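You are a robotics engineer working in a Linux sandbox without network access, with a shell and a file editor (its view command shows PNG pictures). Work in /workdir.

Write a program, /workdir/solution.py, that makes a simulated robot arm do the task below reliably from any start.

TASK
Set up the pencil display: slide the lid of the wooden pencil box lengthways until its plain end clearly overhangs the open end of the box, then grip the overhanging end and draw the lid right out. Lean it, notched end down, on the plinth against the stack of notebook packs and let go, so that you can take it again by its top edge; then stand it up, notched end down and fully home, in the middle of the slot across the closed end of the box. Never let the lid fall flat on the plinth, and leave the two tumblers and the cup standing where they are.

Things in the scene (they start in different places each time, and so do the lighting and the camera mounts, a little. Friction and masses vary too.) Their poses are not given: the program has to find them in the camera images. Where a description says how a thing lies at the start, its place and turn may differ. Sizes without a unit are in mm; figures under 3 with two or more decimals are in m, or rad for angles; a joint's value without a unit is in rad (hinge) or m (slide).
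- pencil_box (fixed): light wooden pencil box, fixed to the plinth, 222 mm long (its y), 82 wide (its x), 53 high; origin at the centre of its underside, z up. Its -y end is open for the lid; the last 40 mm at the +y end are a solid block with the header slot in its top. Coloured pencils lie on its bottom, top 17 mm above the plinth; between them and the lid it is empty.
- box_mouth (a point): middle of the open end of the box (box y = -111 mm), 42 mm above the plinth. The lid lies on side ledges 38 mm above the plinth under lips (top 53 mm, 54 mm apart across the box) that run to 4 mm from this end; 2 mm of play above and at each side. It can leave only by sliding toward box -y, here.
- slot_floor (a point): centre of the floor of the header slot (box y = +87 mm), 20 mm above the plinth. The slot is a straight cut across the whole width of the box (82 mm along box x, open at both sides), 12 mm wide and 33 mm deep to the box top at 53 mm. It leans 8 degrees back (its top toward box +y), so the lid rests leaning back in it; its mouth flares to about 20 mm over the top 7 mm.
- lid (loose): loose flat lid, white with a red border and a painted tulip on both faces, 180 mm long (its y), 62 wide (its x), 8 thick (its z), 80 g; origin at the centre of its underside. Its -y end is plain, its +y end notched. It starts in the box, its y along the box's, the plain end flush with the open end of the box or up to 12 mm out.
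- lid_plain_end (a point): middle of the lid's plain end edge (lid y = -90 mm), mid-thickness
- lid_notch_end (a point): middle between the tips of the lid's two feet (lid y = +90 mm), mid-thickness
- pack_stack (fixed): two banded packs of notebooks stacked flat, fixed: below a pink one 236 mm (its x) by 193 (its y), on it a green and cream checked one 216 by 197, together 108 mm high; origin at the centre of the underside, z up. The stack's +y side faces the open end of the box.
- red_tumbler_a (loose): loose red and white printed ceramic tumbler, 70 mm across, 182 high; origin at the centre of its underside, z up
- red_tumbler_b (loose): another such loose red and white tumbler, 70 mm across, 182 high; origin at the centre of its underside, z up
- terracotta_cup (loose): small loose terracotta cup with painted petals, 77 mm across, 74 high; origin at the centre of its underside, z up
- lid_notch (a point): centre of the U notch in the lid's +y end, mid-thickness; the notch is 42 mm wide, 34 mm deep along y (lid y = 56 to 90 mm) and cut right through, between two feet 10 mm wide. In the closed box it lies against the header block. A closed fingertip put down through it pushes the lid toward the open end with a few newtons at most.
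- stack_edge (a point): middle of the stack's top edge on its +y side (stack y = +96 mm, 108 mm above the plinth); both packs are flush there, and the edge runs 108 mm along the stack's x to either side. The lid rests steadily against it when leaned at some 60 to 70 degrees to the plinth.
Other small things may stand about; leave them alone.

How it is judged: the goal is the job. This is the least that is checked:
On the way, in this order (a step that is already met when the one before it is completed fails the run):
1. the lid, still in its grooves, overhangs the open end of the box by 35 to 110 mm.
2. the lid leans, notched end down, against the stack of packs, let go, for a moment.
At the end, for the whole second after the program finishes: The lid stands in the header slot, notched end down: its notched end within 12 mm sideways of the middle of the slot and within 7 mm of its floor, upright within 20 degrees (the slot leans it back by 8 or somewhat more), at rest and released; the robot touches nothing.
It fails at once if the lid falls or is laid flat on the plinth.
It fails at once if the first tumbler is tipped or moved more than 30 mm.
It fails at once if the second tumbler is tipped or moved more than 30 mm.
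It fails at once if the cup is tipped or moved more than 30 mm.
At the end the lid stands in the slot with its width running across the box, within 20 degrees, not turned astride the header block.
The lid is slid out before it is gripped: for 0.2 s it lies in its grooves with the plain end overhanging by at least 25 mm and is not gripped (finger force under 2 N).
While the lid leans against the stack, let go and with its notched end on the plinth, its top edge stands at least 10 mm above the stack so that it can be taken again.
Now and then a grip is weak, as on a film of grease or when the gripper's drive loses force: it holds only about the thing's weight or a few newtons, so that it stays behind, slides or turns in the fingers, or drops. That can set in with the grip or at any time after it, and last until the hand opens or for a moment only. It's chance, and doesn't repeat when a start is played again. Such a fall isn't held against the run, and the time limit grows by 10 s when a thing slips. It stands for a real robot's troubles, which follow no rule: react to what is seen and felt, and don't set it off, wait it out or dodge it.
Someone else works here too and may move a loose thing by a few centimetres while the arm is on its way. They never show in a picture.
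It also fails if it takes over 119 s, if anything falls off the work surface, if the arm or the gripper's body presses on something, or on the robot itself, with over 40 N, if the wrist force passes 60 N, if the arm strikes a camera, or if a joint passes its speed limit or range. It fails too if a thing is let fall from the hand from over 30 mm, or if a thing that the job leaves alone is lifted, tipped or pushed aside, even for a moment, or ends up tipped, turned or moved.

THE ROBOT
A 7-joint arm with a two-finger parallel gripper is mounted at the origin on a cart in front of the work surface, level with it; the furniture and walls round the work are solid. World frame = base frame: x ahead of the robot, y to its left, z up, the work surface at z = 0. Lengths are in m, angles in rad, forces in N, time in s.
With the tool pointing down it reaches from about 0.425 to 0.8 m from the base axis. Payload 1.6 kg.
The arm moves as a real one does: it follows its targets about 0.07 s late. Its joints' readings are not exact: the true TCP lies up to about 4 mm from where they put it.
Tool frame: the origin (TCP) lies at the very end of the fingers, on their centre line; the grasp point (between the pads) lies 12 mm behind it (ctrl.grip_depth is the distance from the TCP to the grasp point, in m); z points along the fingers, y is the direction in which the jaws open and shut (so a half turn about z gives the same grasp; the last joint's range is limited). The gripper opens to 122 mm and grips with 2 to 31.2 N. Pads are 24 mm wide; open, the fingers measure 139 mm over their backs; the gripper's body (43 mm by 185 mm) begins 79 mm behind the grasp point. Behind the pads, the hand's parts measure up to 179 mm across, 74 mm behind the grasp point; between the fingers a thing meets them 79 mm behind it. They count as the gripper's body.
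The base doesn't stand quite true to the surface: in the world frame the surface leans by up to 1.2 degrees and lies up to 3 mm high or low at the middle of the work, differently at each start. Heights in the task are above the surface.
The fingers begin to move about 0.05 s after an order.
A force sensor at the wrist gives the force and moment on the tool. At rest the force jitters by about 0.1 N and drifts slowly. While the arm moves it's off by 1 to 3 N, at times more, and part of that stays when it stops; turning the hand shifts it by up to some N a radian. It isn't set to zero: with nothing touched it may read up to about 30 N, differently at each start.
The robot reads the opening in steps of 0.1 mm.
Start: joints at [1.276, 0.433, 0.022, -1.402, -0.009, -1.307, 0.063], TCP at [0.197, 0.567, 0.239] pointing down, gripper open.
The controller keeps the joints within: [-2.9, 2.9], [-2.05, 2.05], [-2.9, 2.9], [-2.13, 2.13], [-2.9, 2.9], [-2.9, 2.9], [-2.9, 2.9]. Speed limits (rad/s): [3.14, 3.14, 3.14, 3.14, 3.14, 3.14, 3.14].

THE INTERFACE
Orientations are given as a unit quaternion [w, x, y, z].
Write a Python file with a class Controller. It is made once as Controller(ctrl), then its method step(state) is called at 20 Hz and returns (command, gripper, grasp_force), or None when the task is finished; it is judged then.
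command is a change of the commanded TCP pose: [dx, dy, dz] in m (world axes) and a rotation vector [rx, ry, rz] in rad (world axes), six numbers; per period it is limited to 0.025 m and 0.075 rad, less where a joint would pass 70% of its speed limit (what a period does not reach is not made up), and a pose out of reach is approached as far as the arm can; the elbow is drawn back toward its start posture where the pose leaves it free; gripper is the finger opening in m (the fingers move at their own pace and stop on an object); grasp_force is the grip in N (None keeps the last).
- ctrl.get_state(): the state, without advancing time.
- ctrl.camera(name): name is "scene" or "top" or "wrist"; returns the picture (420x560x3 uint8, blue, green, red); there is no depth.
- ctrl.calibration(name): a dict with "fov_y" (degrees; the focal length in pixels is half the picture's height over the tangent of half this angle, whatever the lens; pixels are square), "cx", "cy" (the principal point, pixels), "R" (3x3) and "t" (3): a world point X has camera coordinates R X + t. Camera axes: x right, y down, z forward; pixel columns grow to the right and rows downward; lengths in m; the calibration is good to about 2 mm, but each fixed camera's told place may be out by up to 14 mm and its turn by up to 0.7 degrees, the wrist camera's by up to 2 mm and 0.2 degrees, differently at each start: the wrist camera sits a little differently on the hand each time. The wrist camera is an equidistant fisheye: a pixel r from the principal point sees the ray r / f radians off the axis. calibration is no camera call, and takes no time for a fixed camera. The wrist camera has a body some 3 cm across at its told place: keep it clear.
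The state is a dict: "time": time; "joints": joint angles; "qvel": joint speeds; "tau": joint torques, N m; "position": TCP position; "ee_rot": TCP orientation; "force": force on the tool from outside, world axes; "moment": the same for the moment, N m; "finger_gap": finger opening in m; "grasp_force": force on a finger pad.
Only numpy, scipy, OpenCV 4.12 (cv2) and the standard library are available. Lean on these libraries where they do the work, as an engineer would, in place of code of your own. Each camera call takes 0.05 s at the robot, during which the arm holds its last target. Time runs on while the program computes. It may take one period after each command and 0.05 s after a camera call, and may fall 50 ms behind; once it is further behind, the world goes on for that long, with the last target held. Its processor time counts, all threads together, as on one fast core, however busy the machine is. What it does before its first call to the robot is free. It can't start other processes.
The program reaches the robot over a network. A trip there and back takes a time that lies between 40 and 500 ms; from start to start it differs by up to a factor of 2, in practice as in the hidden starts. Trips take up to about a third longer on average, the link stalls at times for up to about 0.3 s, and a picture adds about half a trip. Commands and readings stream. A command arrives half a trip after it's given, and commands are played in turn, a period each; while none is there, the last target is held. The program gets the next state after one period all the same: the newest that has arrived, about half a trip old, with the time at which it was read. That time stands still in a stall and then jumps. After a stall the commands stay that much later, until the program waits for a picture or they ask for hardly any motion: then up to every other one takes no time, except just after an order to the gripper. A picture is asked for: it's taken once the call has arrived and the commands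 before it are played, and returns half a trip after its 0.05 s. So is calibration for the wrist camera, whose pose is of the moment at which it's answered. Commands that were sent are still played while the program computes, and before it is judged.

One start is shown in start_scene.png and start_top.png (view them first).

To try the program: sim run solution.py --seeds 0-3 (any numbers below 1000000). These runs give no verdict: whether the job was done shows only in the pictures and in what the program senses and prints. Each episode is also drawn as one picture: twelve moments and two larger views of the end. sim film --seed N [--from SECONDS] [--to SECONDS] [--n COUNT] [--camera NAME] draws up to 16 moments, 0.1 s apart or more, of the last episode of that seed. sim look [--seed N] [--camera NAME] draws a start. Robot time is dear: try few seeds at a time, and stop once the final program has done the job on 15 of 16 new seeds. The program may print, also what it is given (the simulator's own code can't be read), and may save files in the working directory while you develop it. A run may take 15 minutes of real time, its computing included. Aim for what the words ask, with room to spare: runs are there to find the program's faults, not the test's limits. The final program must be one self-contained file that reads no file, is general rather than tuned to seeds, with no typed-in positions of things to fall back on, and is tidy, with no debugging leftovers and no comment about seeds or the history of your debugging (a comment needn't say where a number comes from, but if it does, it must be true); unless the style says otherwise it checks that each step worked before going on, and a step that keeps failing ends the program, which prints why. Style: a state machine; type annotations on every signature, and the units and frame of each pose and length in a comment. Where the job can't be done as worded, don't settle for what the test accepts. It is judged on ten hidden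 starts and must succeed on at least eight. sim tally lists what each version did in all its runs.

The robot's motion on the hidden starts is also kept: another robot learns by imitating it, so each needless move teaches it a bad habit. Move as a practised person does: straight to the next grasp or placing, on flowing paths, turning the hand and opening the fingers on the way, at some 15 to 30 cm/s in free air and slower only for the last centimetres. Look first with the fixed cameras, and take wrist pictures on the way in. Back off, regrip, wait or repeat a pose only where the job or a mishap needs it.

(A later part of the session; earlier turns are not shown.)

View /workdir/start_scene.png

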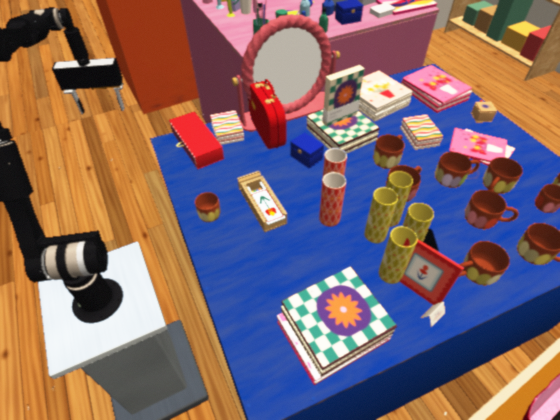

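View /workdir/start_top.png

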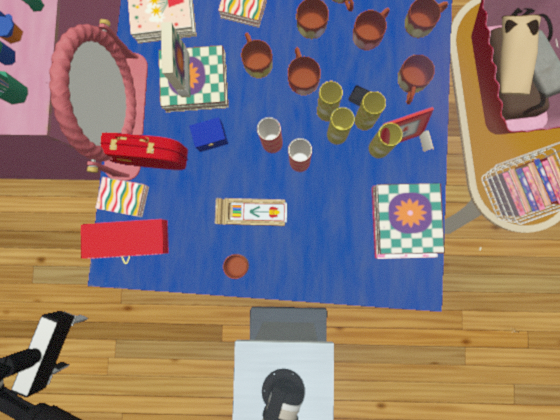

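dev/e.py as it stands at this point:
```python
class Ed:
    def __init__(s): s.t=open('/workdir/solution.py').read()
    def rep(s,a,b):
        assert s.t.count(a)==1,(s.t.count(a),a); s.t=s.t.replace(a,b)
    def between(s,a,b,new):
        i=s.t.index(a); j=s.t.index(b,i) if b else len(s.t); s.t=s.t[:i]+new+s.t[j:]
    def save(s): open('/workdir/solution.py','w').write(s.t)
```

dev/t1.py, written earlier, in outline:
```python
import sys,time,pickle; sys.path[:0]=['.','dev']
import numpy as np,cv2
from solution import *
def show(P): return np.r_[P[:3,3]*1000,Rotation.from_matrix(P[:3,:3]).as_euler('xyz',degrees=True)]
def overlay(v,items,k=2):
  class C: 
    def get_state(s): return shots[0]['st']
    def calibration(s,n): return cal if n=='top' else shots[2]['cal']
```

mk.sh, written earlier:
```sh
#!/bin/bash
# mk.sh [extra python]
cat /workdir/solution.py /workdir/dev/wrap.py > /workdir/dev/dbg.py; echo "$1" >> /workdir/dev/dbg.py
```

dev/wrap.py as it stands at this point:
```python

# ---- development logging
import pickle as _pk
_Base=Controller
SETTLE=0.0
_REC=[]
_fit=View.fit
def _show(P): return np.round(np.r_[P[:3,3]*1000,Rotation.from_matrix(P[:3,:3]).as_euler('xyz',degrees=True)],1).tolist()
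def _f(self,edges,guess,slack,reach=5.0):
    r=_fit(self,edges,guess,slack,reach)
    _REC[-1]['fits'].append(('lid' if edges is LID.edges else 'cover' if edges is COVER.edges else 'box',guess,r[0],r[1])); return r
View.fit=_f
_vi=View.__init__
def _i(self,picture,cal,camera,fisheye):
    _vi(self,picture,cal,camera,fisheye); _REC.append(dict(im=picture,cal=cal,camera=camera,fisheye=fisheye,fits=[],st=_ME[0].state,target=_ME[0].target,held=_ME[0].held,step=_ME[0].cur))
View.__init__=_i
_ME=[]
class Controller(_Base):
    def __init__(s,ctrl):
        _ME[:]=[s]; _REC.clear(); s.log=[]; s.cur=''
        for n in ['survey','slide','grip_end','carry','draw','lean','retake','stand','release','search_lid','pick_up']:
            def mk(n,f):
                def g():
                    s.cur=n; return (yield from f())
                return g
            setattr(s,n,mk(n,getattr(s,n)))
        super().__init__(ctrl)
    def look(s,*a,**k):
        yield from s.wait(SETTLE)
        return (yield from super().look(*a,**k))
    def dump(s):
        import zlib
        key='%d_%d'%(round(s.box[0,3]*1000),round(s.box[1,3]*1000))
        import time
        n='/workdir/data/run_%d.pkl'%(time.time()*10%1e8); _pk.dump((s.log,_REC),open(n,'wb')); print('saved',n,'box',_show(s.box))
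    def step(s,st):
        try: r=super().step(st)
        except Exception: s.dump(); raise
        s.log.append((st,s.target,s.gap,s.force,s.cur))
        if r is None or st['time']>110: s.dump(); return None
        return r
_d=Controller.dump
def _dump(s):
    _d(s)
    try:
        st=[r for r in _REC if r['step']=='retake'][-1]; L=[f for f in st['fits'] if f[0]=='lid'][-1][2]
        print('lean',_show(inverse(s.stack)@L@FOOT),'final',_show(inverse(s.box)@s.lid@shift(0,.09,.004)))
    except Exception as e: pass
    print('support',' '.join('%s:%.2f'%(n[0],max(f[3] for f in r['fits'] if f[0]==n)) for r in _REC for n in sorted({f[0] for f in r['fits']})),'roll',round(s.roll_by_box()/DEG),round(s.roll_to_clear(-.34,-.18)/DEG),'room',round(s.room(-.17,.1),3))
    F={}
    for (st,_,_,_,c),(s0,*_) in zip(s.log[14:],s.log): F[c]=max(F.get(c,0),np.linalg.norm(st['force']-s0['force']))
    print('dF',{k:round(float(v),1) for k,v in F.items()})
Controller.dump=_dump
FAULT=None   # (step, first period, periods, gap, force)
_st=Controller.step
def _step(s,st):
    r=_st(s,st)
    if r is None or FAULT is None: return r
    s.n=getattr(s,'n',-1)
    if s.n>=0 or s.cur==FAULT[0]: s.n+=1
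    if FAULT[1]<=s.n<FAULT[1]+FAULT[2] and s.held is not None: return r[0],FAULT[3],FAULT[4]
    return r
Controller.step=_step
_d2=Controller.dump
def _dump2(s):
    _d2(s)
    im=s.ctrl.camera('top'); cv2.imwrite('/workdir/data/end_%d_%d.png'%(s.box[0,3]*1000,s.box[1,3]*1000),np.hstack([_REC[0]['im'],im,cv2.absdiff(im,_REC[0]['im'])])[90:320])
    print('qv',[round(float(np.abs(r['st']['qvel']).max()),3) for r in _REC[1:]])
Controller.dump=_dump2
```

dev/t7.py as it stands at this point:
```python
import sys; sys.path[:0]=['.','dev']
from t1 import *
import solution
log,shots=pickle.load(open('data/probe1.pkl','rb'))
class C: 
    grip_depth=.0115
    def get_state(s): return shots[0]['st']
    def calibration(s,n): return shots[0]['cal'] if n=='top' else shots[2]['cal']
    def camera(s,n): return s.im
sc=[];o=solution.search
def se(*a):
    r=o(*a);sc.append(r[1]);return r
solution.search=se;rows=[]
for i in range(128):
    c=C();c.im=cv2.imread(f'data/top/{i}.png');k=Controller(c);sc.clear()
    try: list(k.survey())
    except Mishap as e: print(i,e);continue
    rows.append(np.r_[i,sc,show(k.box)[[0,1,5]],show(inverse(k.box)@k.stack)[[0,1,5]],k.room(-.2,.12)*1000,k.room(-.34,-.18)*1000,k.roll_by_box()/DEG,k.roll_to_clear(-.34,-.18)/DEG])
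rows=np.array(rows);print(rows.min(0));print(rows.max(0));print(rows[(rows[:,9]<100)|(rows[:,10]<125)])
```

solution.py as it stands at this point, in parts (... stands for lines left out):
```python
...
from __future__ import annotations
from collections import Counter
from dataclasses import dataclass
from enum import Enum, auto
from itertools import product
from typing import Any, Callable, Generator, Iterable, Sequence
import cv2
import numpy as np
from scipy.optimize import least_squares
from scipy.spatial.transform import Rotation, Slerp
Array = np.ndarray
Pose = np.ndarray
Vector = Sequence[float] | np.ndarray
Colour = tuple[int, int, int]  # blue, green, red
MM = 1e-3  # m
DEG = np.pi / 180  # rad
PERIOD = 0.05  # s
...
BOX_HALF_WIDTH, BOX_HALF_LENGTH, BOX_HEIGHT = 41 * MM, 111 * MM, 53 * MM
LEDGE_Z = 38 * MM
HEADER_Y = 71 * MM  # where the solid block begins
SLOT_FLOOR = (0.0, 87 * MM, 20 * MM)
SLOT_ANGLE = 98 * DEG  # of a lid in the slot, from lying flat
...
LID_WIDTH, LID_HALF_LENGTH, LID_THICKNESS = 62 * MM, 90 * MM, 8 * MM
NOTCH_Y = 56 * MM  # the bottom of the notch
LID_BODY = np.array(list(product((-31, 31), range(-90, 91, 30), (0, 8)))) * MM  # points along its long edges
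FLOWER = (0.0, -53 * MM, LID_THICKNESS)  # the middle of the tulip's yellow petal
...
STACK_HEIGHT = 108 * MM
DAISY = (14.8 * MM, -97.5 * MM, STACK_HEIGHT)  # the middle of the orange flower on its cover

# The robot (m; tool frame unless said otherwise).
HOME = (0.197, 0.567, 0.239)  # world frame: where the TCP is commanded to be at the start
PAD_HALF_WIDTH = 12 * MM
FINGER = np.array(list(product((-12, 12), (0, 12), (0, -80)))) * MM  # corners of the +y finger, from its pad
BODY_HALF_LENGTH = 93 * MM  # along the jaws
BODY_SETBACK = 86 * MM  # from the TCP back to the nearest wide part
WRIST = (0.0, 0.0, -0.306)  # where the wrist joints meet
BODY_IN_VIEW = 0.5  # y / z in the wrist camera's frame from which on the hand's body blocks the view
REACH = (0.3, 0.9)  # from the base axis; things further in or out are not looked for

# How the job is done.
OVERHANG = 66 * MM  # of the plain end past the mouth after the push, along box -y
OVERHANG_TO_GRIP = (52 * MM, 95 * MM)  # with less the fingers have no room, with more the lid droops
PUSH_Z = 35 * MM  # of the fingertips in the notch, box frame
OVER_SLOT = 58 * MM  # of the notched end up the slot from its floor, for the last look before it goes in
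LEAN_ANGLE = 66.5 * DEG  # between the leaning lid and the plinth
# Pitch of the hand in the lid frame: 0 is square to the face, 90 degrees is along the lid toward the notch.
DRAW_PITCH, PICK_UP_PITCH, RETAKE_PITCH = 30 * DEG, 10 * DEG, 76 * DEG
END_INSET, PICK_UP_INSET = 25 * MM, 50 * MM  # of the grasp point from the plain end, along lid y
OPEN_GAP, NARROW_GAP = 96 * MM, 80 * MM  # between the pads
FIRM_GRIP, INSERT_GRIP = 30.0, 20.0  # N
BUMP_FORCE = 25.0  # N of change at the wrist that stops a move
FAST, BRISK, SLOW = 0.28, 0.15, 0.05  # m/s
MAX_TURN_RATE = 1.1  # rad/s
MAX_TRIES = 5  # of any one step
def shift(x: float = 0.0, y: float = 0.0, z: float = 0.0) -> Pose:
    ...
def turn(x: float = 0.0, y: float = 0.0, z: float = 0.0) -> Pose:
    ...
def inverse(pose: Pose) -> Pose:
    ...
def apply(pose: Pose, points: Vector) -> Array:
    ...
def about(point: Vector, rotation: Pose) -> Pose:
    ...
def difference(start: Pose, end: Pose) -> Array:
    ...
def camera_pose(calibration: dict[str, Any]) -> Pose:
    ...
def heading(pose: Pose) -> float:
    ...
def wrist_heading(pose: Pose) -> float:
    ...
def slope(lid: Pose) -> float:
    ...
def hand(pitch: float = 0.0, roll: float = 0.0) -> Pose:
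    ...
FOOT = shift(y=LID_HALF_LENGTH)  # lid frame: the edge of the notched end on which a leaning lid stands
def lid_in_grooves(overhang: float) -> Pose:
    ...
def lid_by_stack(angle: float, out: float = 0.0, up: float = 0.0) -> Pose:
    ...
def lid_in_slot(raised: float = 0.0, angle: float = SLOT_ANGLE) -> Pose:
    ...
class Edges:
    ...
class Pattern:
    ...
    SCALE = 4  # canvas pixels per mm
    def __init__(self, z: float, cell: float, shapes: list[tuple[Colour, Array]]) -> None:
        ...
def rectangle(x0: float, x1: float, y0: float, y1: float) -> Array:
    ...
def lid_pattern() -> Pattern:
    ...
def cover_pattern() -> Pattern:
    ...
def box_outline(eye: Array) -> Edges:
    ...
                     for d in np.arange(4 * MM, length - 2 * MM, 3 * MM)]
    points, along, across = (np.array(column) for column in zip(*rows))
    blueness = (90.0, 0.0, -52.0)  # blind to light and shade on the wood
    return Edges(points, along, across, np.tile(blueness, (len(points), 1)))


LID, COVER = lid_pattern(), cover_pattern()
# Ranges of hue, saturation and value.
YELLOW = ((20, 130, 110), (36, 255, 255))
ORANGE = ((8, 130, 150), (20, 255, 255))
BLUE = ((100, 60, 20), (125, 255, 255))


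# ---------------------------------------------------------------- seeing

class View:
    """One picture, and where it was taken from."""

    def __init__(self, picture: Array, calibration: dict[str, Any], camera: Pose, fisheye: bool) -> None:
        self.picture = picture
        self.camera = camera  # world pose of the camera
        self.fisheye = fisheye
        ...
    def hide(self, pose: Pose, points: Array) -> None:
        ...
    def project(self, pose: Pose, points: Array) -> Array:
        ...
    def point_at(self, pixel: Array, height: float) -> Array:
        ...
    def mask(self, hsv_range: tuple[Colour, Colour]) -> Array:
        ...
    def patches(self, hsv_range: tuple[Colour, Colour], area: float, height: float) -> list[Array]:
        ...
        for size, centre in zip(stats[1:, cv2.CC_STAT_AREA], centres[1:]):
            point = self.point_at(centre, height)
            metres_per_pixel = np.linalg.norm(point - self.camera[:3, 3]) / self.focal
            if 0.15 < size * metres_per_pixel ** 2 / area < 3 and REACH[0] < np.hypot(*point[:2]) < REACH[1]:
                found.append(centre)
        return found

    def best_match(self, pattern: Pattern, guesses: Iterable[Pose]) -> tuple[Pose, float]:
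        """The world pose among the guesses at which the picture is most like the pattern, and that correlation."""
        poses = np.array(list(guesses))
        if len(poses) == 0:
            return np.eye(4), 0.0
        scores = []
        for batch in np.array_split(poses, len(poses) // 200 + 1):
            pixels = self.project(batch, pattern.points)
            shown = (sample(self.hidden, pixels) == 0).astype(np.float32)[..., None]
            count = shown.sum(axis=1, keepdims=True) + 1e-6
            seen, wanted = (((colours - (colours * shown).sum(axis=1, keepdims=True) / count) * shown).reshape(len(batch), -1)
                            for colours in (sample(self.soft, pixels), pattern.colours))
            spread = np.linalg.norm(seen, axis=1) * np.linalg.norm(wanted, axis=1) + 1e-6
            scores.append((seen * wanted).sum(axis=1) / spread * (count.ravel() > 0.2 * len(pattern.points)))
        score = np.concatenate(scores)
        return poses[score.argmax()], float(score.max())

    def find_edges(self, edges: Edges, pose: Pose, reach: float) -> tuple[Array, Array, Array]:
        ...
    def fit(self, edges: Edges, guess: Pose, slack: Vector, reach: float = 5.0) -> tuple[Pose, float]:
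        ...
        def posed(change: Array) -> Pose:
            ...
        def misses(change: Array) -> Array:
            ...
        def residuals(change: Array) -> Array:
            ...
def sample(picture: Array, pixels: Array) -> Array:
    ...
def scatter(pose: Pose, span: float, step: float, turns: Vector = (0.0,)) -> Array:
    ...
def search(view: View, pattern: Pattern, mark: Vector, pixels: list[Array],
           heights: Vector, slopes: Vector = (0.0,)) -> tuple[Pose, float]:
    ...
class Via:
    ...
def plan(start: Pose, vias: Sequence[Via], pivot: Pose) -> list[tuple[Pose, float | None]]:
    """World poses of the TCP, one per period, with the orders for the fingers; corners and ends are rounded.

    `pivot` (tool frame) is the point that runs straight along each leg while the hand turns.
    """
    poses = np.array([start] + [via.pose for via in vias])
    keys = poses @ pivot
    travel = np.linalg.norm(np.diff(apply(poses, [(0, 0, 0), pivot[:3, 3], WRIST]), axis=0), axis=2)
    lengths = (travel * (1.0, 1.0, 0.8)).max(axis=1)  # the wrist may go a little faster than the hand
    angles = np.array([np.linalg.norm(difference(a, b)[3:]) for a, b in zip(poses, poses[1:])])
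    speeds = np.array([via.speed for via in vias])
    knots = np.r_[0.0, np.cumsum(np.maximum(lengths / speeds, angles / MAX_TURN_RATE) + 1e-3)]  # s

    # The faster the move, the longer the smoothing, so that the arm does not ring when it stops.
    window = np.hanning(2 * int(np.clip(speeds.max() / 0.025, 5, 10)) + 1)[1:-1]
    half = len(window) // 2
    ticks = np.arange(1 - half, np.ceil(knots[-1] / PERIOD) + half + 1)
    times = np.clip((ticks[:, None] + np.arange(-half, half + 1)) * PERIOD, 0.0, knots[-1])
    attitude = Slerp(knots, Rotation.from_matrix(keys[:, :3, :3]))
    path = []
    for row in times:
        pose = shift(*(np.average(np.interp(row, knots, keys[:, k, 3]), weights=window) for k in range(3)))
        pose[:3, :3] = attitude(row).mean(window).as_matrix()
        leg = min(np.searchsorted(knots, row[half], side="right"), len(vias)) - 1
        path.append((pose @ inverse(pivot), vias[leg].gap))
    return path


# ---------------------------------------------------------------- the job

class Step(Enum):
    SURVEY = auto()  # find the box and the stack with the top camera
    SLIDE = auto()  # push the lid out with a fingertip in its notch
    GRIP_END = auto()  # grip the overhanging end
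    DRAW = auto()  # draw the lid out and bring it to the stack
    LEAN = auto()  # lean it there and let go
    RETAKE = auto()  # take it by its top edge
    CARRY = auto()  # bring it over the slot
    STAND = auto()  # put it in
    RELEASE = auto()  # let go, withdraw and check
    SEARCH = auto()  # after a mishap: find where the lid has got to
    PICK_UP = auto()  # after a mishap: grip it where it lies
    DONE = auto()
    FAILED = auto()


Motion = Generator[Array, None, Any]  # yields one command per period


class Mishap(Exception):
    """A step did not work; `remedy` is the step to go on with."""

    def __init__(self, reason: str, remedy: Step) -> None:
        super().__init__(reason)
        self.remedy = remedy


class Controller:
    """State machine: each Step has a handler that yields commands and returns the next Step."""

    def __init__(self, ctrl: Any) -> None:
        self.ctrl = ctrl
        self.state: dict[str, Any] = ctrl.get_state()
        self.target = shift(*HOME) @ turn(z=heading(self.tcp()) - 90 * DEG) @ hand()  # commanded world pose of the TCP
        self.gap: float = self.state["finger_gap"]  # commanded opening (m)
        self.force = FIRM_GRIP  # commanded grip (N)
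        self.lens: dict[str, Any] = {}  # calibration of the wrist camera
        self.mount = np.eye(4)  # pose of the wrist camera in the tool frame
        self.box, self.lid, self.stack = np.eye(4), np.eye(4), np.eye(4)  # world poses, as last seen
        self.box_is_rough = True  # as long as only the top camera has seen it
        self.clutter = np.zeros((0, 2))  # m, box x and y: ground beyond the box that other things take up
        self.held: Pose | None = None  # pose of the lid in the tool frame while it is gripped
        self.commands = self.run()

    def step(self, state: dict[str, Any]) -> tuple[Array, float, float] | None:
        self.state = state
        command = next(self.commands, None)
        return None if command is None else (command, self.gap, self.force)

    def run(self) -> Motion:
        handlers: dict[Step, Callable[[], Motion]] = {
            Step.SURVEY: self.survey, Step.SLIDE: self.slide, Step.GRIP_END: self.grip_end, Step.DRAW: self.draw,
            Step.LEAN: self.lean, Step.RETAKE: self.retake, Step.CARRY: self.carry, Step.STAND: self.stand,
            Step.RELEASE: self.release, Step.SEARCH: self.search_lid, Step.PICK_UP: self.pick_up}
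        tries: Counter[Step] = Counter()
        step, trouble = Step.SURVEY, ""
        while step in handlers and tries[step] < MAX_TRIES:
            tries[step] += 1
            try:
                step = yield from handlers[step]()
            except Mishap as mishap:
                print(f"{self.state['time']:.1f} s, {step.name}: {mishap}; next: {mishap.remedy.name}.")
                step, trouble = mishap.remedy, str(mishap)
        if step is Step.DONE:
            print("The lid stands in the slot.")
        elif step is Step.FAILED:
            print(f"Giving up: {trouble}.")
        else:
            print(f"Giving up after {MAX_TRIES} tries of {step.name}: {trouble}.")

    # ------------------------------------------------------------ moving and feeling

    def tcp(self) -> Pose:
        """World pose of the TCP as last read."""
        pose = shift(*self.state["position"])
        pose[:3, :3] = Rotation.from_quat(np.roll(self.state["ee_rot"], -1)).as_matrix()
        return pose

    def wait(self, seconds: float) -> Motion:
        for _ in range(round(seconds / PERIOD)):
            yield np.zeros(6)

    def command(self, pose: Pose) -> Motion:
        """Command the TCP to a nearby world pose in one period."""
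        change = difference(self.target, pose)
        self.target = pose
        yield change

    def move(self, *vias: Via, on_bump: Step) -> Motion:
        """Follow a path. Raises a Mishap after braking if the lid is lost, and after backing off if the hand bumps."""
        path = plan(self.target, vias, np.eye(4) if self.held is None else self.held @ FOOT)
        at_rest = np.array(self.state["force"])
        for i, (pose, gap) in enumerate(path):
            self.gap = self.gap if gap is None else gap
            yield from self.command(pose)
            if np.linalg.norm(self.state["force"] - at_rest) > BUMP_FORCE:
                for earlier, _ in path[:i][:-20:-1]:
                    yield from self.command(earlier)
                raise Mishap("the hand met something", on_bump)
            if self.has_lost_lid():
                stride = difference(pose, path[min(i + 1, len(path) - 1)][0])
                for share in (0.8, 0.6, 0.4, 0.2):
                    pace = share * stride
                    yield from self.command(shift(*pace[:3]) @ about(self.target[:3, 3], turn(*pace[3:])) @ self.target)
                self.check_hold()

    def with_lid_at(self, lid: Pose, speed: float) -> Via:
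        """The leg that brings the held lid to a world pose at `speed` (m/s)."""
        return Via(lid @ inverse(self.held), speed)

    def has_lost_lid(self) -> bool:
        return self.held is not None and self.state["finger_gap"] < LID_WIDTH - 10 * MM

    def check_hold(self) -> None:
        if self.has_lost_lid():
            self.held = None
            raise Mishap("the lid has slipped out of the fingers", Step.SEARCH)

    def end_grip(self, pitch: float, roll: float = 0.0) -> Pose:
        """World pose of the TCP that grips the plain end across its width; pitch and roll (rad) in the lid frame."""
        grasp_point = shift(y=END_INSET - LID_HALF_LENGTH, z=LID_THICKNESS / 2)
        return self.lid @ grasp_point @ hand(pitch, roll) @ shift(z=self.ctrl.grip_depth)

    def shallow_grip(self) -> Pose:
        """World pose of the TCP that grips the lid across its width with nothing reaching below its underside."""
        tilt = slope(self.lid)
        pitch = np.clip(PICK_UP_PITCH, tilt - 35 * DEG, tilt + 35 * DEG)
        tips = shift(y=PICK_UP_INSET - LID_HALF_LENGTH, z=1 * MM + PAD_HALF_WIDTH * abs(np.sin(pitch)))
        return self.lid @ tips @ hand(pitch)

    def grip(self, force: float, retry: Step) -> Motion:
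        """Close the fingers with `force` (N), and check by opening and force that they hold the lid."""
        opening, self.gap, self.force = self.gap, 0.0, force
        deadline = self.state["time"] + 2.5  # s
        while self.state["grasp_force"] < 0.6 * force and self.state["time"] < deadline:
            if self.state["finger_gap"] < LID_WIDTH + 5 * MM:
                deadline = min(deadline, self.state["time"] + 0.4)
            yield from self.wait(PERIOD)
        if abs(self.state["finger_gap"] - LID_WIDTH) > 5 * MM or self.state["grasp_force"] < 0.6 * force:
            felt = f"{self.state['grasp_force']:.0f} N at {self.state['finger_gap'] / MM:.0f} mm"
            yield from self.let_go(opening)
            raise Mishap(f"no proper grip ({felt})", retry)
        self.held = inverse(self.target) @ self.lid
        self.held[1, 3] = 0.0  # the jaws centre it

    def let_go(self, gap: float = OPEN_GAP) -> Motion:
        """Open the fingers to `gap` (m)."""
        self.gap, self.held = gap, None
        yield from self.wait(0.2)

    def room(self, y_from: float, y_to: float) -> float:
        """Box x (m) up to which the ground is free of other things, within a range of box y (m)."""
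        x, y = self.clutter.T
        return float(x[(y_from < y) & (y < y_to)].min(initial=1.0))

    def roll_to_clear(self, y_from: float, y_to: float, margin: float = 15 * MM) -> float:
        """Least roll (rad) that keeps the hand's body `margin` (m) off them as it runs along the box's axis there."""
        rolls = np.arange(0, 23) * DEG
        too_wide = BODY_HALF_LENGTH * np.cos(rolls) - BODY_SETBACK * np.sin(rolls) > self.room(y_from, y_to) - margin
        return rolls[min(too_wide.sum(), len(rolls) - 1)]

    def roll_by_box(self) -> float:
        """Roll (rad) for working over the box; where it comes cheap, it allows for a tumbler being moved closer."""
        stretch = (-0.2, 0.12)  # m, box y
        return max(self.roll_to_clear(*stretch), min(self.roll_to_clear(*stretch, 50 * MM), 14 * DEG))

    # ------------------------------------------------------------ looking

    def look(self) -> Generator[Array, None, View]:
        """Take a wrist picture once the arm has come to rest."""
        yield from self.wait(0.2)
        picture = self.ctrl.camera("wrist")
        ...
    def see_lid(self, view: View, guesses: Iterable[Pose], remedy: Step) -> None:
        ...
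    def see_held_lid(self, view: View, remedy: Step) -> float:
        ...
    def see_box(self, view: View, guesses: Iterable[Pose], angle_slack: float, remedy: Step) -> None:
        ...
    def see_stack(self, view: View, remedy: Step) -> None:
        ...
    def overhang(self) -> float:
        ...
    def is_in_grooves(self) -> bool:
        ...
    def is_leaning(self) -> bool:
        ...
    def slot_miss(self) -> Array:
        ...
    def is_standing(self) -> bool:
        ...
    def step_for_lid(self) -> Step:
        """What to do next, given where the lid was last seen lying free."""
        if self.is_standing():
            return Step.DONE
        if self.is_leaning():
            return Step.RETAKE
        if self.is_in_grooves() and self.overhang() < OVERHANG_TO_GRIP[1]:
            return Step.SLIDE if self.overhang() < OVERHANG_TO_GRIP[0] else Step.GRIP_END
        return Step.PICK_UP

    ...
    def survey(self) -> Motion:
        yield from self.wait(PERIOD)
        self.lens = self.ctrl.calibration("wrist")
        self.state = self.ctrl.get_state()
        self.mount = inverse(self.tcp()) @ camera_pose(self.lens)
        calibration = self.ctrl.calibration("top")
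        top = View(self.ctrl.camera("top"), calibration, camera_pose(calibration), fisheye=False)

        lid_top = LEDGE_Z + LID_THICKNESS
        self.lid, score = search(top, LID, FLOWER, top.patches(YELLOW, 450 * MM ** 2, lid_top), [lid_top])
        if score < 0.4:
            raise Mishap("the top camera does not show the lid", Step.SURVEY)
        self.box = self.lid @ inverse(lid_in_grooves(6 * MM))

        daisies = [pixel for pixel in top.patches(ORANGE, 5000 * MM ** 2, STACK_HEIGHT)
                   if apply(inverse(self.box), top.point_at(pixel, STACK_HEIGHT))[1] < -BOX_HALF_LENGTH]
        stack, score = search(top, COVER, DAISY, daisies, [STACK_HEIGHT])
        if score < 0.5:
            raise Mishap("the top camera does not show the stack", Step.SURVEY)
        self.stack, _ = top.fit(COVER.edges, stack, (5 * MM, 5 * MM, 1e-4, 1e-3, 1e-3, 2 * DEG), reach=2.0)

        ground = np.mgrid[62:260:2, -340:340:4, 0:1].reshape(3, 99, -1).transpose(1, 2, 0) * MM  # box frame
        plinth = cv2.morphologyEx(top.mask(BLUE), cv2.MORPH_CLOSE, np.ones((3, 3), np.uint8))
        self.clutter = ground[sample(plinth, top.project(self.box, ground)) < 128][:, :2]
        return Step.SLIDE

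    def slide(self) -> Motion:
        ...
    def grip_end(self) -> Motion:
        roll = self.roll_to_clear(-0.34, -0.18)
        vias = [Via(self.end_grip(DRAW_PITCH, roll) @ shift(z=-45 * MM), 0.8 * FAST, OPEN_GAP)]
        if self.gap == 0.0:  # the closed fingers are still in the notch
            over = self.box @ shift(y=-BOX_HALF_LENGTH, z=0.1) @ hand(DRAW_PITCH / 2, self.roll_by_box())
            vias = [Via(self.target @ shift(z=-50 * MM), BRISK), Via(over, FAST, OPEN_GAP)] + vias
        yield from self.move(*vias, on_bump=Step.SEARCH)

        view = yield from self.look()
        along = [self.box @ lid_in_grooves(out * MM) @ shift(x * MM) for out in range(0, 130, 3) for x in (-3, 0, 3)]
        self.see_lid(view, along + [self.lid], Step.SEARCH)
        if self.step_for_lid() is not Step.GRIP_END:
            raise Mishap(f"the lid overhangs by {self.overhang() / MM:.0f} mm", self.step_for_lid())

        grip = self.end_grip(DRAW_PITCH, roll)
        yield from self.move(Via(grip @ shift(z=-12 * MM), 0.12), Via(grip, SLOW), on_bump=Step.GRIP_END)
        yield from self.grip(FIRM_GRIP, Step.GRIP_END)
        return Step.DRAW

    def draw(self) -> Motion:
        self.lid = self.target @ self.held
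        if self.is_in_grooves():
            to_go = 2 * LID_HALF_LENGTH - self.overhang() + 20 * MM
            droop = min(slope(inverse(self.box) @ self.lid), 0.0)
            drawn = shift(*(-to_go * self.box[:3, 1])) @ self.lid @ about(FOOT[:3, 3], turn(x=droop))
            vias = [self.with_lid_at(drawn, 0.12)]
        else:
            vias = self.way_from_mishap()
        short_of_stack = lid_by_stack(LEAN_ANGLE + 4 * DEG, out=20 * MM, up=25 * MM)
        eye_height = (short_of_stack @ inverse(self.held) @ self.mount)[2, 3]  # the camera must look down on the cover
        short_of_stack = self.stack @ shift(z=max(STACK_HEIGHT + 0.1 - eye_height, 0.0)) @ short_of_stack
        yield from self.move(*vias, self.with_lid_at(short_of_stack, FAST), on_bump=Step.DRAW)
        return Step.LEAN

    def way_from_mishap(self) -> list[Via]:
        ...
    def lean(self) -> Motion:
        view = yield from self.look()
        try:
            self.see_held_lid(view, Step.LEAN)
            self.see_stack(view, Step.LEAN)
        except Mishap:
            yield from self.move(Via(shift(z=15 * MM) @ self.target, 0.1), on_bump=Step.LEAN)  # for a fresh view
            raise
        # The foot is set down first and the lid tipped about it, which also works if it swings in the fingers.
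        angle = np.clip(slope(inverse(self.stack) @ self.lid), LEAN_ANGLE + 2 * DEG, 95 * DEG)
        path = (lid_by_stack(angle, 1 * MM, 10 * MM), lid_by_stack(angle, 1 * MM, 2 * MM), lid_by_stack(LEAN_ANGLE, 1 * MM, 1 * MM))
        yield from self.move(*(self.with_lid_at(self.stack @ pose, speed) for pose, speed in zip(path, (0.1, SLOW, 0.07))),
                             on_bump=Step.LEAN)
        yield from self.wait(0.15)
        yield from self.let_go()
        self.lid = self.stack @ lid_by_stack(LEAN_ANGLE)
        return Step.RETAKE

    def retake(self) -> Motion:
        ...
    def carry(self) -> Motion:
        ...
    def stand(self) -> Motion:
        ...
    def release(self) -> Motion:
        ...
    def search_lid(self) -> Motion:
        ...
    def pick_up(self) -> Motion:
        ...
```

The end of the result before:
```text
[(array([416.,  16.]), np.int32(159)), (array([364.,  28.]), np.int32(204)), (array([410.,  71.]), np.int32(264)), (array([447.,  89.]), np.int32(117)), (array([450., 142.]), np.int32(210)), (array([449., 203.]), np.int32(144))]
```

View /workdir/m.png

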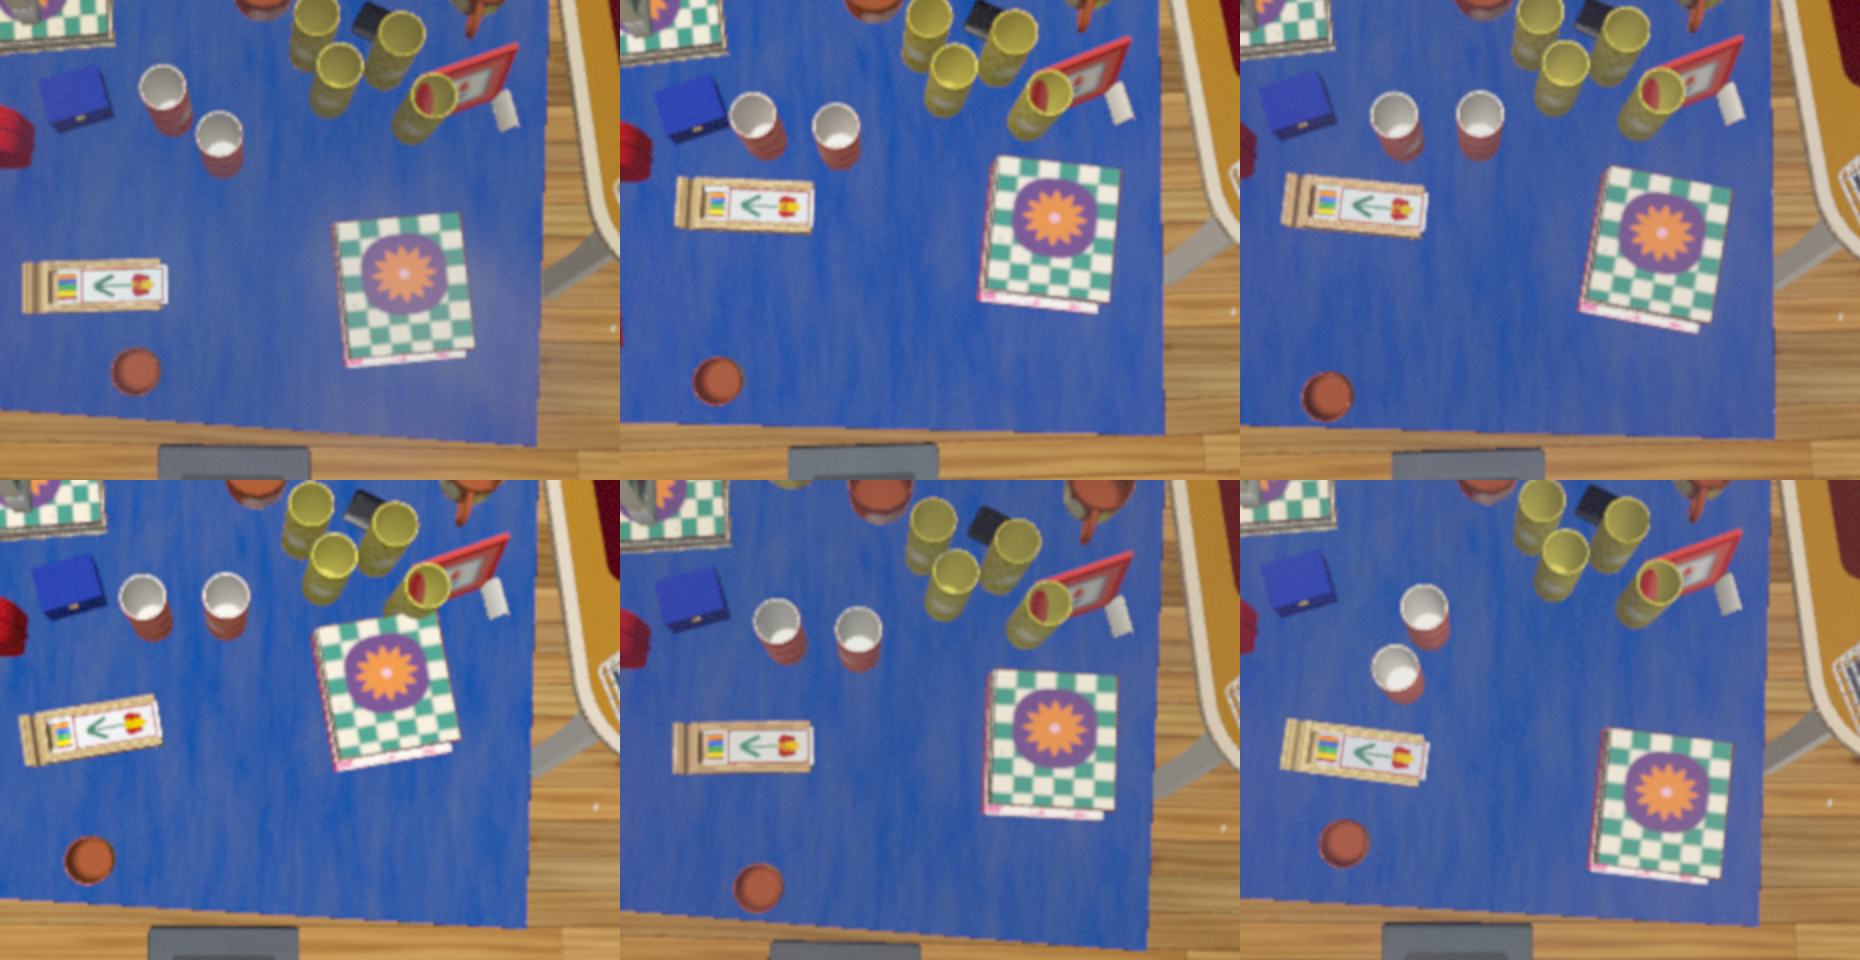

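```bash
cd /workdir; cat > dev/ed7.py <<'EOF'
from e import Ed
e=Ed();rep=e.rep
e.between("# Ranges of hue","\n\n# ---------------------------------------------------------------- seeing",'YELLOW, ORANGE = (20, 36), (6, 20)  # ranges of OpenCV hue\n')
e.between("    def mask(","    def best_match",'''    def patches(self, hues: tuple[int, int], area: float, height: float) -> list[Array]:
        """Centres (pixels) of the patches of a hue, within reach, of roughly `area` (m^2) at world z `height` (m)."""
        hsv = cv2.cvtColor(self.picture, cv2.COLOR_BGR2HSV)
        found: list[Array] = []
        for saturation in (170, 120, 70):  # glare washes colours out
            mask = cv2.inRange(hsv, (hues[0], saturation, 110), (hues[1], 255, 255))
            _, _, stats, centres = cv2.connectedComponentsWithStats(mask)
            for size, centre in zip(stats[1:, cv2.CC_STAT_AREA], centres[1:]):
                if size < 6 or any(np.linalg.norm(centre - other) < 3 for other in found):
                    continue
                point = self.point_at(centre, height)
                metres_per_pixel = np.linalg.norm(point - self.camera[:3, 3]) / self.focal
                if 0.25 < size * metres_per_pixel ** 2 / area < 2.5 and REACH[0] < np.hypot(*point[:2]) < REACH[1]:
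                    found.append(centre)
        return found

''')
e.between("        plinth = cv2.morphologyEx","        return Step.SLIDE",'''        blue, _, red = cv2.split(sample(top.soft, top.project(self.box, ground)))
        self.clutter = ground[blue - red < 15][:, :2]
''')
rep("np.mgrid[62:260:2, -340:340:4, 0:1].reshape(3, 99, -1).transpose(1, 2, 0) * MM  # box frame","np.dstack(np.meshgrid(np.arange(62, 260, 2), np.arange(-340, 340, 4), 0)) * MM  # box frame")
rep("OVERHANG = 66 * MM","OVERHANG = 76 * MM")
rep("OVERHANG_TO_GRIP = (52 * MM, 95 * MM)  # with less the fingers have no room, with more the lid droops","OVERHANG_TO_GRIP = (55 * MM, 105 * MM)  # with less the fingers have no room, with more the lid droops")
e.between("    def roll_to_clear(","    # ------------------------------------------------------------ looking",'''    def roll_to_clear(self, stretch: tuple[float, float], margin: float, pitch: float = 0.0) -> float:
        """Least roll (rad) that keeps the hand's body `margin` (m) off them, along a stretch of box y (m)."""
        rolls = np.arange(0, 23) * DEG
        height = BODY_SETBACK * np.cos(pitch) - BODY_HALF_DEPTH * np.sin(pitch)
        too_wide = BODY_HALF_LENGTH * np.cos(rolls) - height * np.sin(rolls) > self.room(*stretch) - margin
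        return rolls[min(too_wide.sum(), len(rolls) - 1)]

    def roll_by_box(self) -> float:
        """Roll (rad) for working over the box; where it comes cheap, it allows for a tumbler being moved closer."""
        return max(self.roll_to_clear(BY_BOX, 15 * MM), min(self.roll_to_clear(BY_BOX, 50 * MM), 14 * DEG))

    def leaning_place(self) -> Pose:
        """World pose of the stack, moved along its edge as far as the box's axis if the way to it is narrow."""
        axis_x = (inverse(self.stack) @ self.box @ shift(y=BY_MOUTH[0]))[0, 3]
        return self.stack @ shift(x=np.clip(axis_x, -50 * MM, 0.0)) if self.room(*BY_MOUTH) < 0.16 else self.stack

''')
rep("BODY_HALF_LENGTH = 93 * MM  # along the jaws","BODY_HALF_LENGTH, BODY_HALF_DEPTH = 93 * MM, 22 * MM  # along y and x")
rep("PUSH_Z =","BY_BOX, BY_MOUTH = (-0.2, 0.12), (-0.34, -0.175)  # box y swept by the hand's body in pushing and in drawing\nPUSH_Z =")
rep("roll = self.roll_to_clear(-0.34, -0.18)","roll = min(self.roll_to_clear(BY_MOUTH, 15 * MM, DRAW_PITCH), 14 * DEG)  # more would spoil the grip")
rep('''        return self.lid @ grasp_point @ hand(pitch, roll) @ shift(z=self.ctrl.grip_depth)''','''        depth = self.ctrl.grip_depth + LID_WIDTH / 2 * np.sin(roll)  # rolled, one pad rides higher on the lid's side
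        return self.lid @ grasp_point @ hand(pitch, roll) @ shift(z=depth)''')
rep("short_of_stack = self.stack @ shift(z=max","short_of_stack = self.leaning_place() @ shift(z=max")
e.between("        path = (lid_by_stack(angle, 1","        return Step.RETAKE",'''        place = self.leaning_place() @ shift(y=1 * MM, z=1 * MM)  # a hair's breadth off, so as not to press
        yield from self.move(self.with_lid_at(place @ lid_by_stack(angle, up=9 * MM), 0.1),
                             self.with_lid_at(place @ lid_by_stack(angle, up=1 * MM), SLOW),
                             self.with_lid_at(place @ lid_by_stack(LEAN_ANGLE), 0.07), on_bump=Step.LEAN)
        yield from self.wait(0.15)
        yield from self.let_go()
        self.lid = place @ lid_by_stack(LEAN_ANGLE)
''')
e.save()
EOF
python3 dev/ed7.py; sed -i 's/s.roll_to_clear(-.34,-.18)/s.roll_to_clear(BY_MOUTH,.015,DRAW_PITCH)/' dev/wrap.py; sed -i 's/k.roll_to_clear(-.34,-.18)/k.roll_to_clear(BY_MOUTH,.015,DRAW_PITCH)/' dev/t7.py; time python3 dev/t7.py
cat > dev/clear.py <<'EOF'
import sys,glob,os; sys.path[:0]=['.','dev']
from t1 import *
class C: 
    grip_depth=.0115
    def get_state(s): return rec[0]['st']
for f in sys.argv[1:]:
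    log,rec=pickle.load(open(f,'rb'));r=rec[0];top=View(r['im'],r['cal'],r['camera'],False)
    L,_=search(top,LID,FLOWER,top.patches(YELLOW,450e-6,.046),[.046]);L=top.fit(LID.edges,L,(.004,.004,1e-5,1e-4,1e-4,.02),2)[0]
    Lw=[x for x in rec[1]['fits'] if x[0]=='lid'][-1][2];d=(Lw-L)[:3,3]
    X,Y=np.meshgrid(np.arange(.6,1,.002),np.arange(-.3,.35,.002));o=cv2.remap(top.picture,top.project(np.eye(4),np.dstack([X,Y,X*0+.182])).astype(np.float32),None,1)
    g=cv2.cvtColor(o,cv2.COLOR_BGR2HSV);m=((g[...,1]<60)&(g[...,2]>70)).astype(np.float32);y,x=np.mgrid[-24:25,-24:25];rr=np.hypot(x,y);K=(rr<16)/np.sum(rr<16)-(rr>18)*(rr<24)/np.sum((rr>18)*(rr<24))
    sc=cv2.filter2D(m,-1,K.astype(np.float32));tu=[]
    for k in range(2):
        l=cv2.minMaxLoc(sc)[3];cv2.circle(sc,l,25,-1,-1);tu.append(np.array([.6+l[0]*.002,-.3+l[1]*.002])+d[:2])
    pts=np.array(list(product(np.linspace(-21.5,21.5,5),(-92.5,-70,70,92.5),np.linspace(-91,-150,7))))*MM;best={}
    for st,_,_,_,c in log:
        T=shift(*st['position']);T[:3,:3]=Rotation.from_quat(np.roll(st['ee_rot'],-1)).as_matrix();P=apply(T,pts)
        for t in tu: best[c]=min(best.get(c,9),np.hypot(np.maximum(np.linalg.norm(P[:,:2]-t,axis=1)-.035,0),np.maximum(P[:,2]-.182-d[2],0)).min())
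    print(f,{k:round(v*1000) for k,v in best.items() if v<.08})
EOF
dev/mk.sh ""; sim run dev/dbg.py --seeds 92,122,71,123; python3 dev/clear.py $(ls -t data/run_* | head -4); python3 -c "
import cv2,glob,os,numpy as np
cv2.imwrite('m.png',np.vstack([cv2.imread(f) for f in sorted(glob.glob('data/end_*'),key=os.path.getmtime)[-6:]]))"
```

View /workdir/m.png

```text
[   0.      0.78    0.91  421.72   85.78  -13.    -33.98 -425.98   -6.35   76.     96.      0.      0.  ]
[ 127.      0.88    0.98  674.1   280.65   10.5    34.37 -376.03    5.85 1000.   1000.     19.     18.  ]
[[   0.      0.85    0.98  607.43  149.18  -12.      7.58 -407.79    4.08   94.   1000.     14.      0.  ]
 [  24.      0.84    0.98  655.79  208.2    -1.    -23.04 -394.9     2.67   90.    148.     14.      0.  ]
 [  47.      0.86    0.97  628.73  267.72   -7.5    12.59 -403.62    2.73   80.    178.     17.      0.  ]
 [  58.      0.85    0.96  565.32  198.85   -7.5   -18.71 -395.01    0.44   94.   1000.     14.      0.  ]
 [  77.      0.82    0.96  662.51  195.17   -3.    -31.75 -398.4     1.54   80.    150.     17.      0.  ]
 [  82.      0.83    0.93  598.83  242.17    9.5   -10.4  -383.59   -0.08  138.    120.      4.      0.  ]
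 [  87.      0.85    0.96  610.    264.34   -1.     -9.78 -386.28    4.4   124.    122.     12.      0.  ]
 [  92.      0.82    0.97  674.1   189.04   -3.    -13.87 -396.84   -3.66   76.     96.     19.     18.  ]
 [ 118.      0.83    0.95  623.07  158.45   -7.5    29.   -394.7    -5.25   84.    218.     15.      0.  ]
 [ 122.      0.86    0.98  673.58  201.62   -5.5   -13.03 -390.87   -5.53   88.    102.     14.      6.  ]
 [ 123.      0.82    0.98  644.42  275.64   -9.5    -4.18 -392.74    1.06   84.    158.     15.      0.  ]
 [ 125.      0.82    0.98  638.05  260.29   -9.5    21.41 -409.32    1.92   92.    190.     14.      0.  ]]
seed 92: ran (30.43 s, 0.98 s of it while the program computed)
  peaks (forces smoothed over 0.04 s; joint_speed as a share of its limit): {'wrist_N': 16.12, 'joint_speed': 0.41}
  printed:
    The lid stands in the slot.
    saved /workdir/data/run_92196427.pkl box [657.2, 170.7, -1.4, -0.0, -0.1, -4.6]
    lean [0.2, 53.1, -2.1, -65.2, 0.1, 0.2] final [-3.1, 86.7, 21.5, -107.0, -1.0, 0.2]
    support c:0.98 b:1.00 l:0.81 l:0.92 c:0.97 l:0.94 l:1.00 b:1.00 l:0.99 l:0.99 l:0.94 roll 20 20 room 0.074
    dF {'slide': 4.6, 'grip_end': 4.3, 'draw': 5.0, 'lean': 5.5, 'retake': 5.3, 'carry': 5.9, 'stand': 15.9, 'release': 13.8}
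    qv [0.001, 0.009, 0.015, 0.019, 0.006, 0.008, 0.004]
seed 122: ran (31.67 s, 0.93 s of it while the program computed)
  peaks (forces smoothed over 0.04 s; joint_speed as a share of its limit): {'wrist_N': 6.23, 'joint_speed': 0.36}
  printed:
    The lid stands in the slot.
    saved /workdir/data/run_92196429.pkl box [652.3, 164.0, -6.1, -0.5, -0.1, -7.4]
    lean [-0.5, 48.7, -4.0, -65.8, 0.3, -0.2] final [0.3, 86.2, 21.9, -107.0, -0.3, 0.1]
    support c:0.98 b:1.00 l:0.80 l:0.99 c:1.00 l:0.98 l:0.99 b:1.00 l:0.97 l:0.96 l:0.96 roll 14 6 room 0.088
    dF {'slide': 5.9, 'grip_end': 4.6, 'draw': 3.8, 'lean': 4.6, 'retake': 4.5, 'carry': 3.6, 'stand': 3.4, 'release': 6.8}
    qv [0.007, 0.006, 0.021, 0.005, 0.001, 0.023, 0.002]
seed 71: ran (29.26 s, 0.9 s of it while the program computed)
  peaks (forces smoothed over 0.04 s; joint_speed as a share of its limit): {'wrist_N': 7.08, 'joint_speed': 0.43}
  printed:
    The lid stands in the slot.
    saved /workdir/data/run_92196396.pkl box [509.8, 219.3, -9.8, -0.2, -0.1, 2.0]
    lean [-4.4, 47.4, -4.6, -66.7, 0.3, 0.5] final [-0.1, 85.8, 20.2, -107.7, -1.0, 0.1]
    support c:0.98 b:1.00 l:0.95 l:0.98 c:1.00 l:0.94 l:1.00 b:1.00 l:0.99 l:0.96 l:0.95 roll 0 0 room 0.244
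    dF {'slide': 4.4, 'grip_end': 4.1, 'draw': 5.5, 'lean': 6.9, 'retake': 7.3, 'carry': 5.7, 'stand': 3.9, 'release': 5.6}
    qv [0.002, 0.003, 0.058, 0.005, 0.005, 0.018, 0.007]
seed 123: ran (31.17 s, 0.87 s of it while the program computed)
  peaks (forces smoothed over 0.04 s; joint_speed as a share of its limit): {'wrist_N': 6.76, 'joint_speed': 0.37}
  printed:
    The lid stands in the slot.
    saved /workdir/data/run_92196407.pkl box [610.8, 250.7, 2.7, 0.4, 0.1, -7.9]
    lean [0.7, 48.2, -3.4, -66.4, 0.3, 0.0] final [0.2, 85.5, 20.8, -107.1, 0.4, 0.2]
    support c:0.98 b:1.00 l:0.89 l:0.93 c:0.98 l:0.94 l:1.00 b:1.00 l:0.99 l:0.97 l:0.99 roll 14 0 room 0.148
    dF {'slide': 4.4, 'grip_end': 3.2, 'draw': 5.8, 'lean': 7.5, 'retake': 7.6, 'carry': 4.7, 'stand': 2.0, 'release': 5.0}
    qv [0.005, 0.044, 0.002, 0.03, 0.002, 0.005, 0.003]
seed 71 drawn, picture: /workdir/pics/film_15_71.png
seed 92 drawn, picture: /workdir/pics/film_15_92.png
seed 122 drawn, picture: /workdir/pics/film_15_122.png
seed 123 drawn, picture: /workdir/pics/film_15_123.png
4 run
data/run_92196429.pkl {'slide': 19, 'grip_end': 10, 'draw': 10}
data/run_92196427.pkl {'slide': 22, 'grip_end': 10, 'draw': 13}
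data/run_92196407.pkl {'grip_end': 63, 'draw': 66}
data/run_92196396.pkl {}

real	0m16.258s
user	0m16.139s
sys	0m2.177s
```

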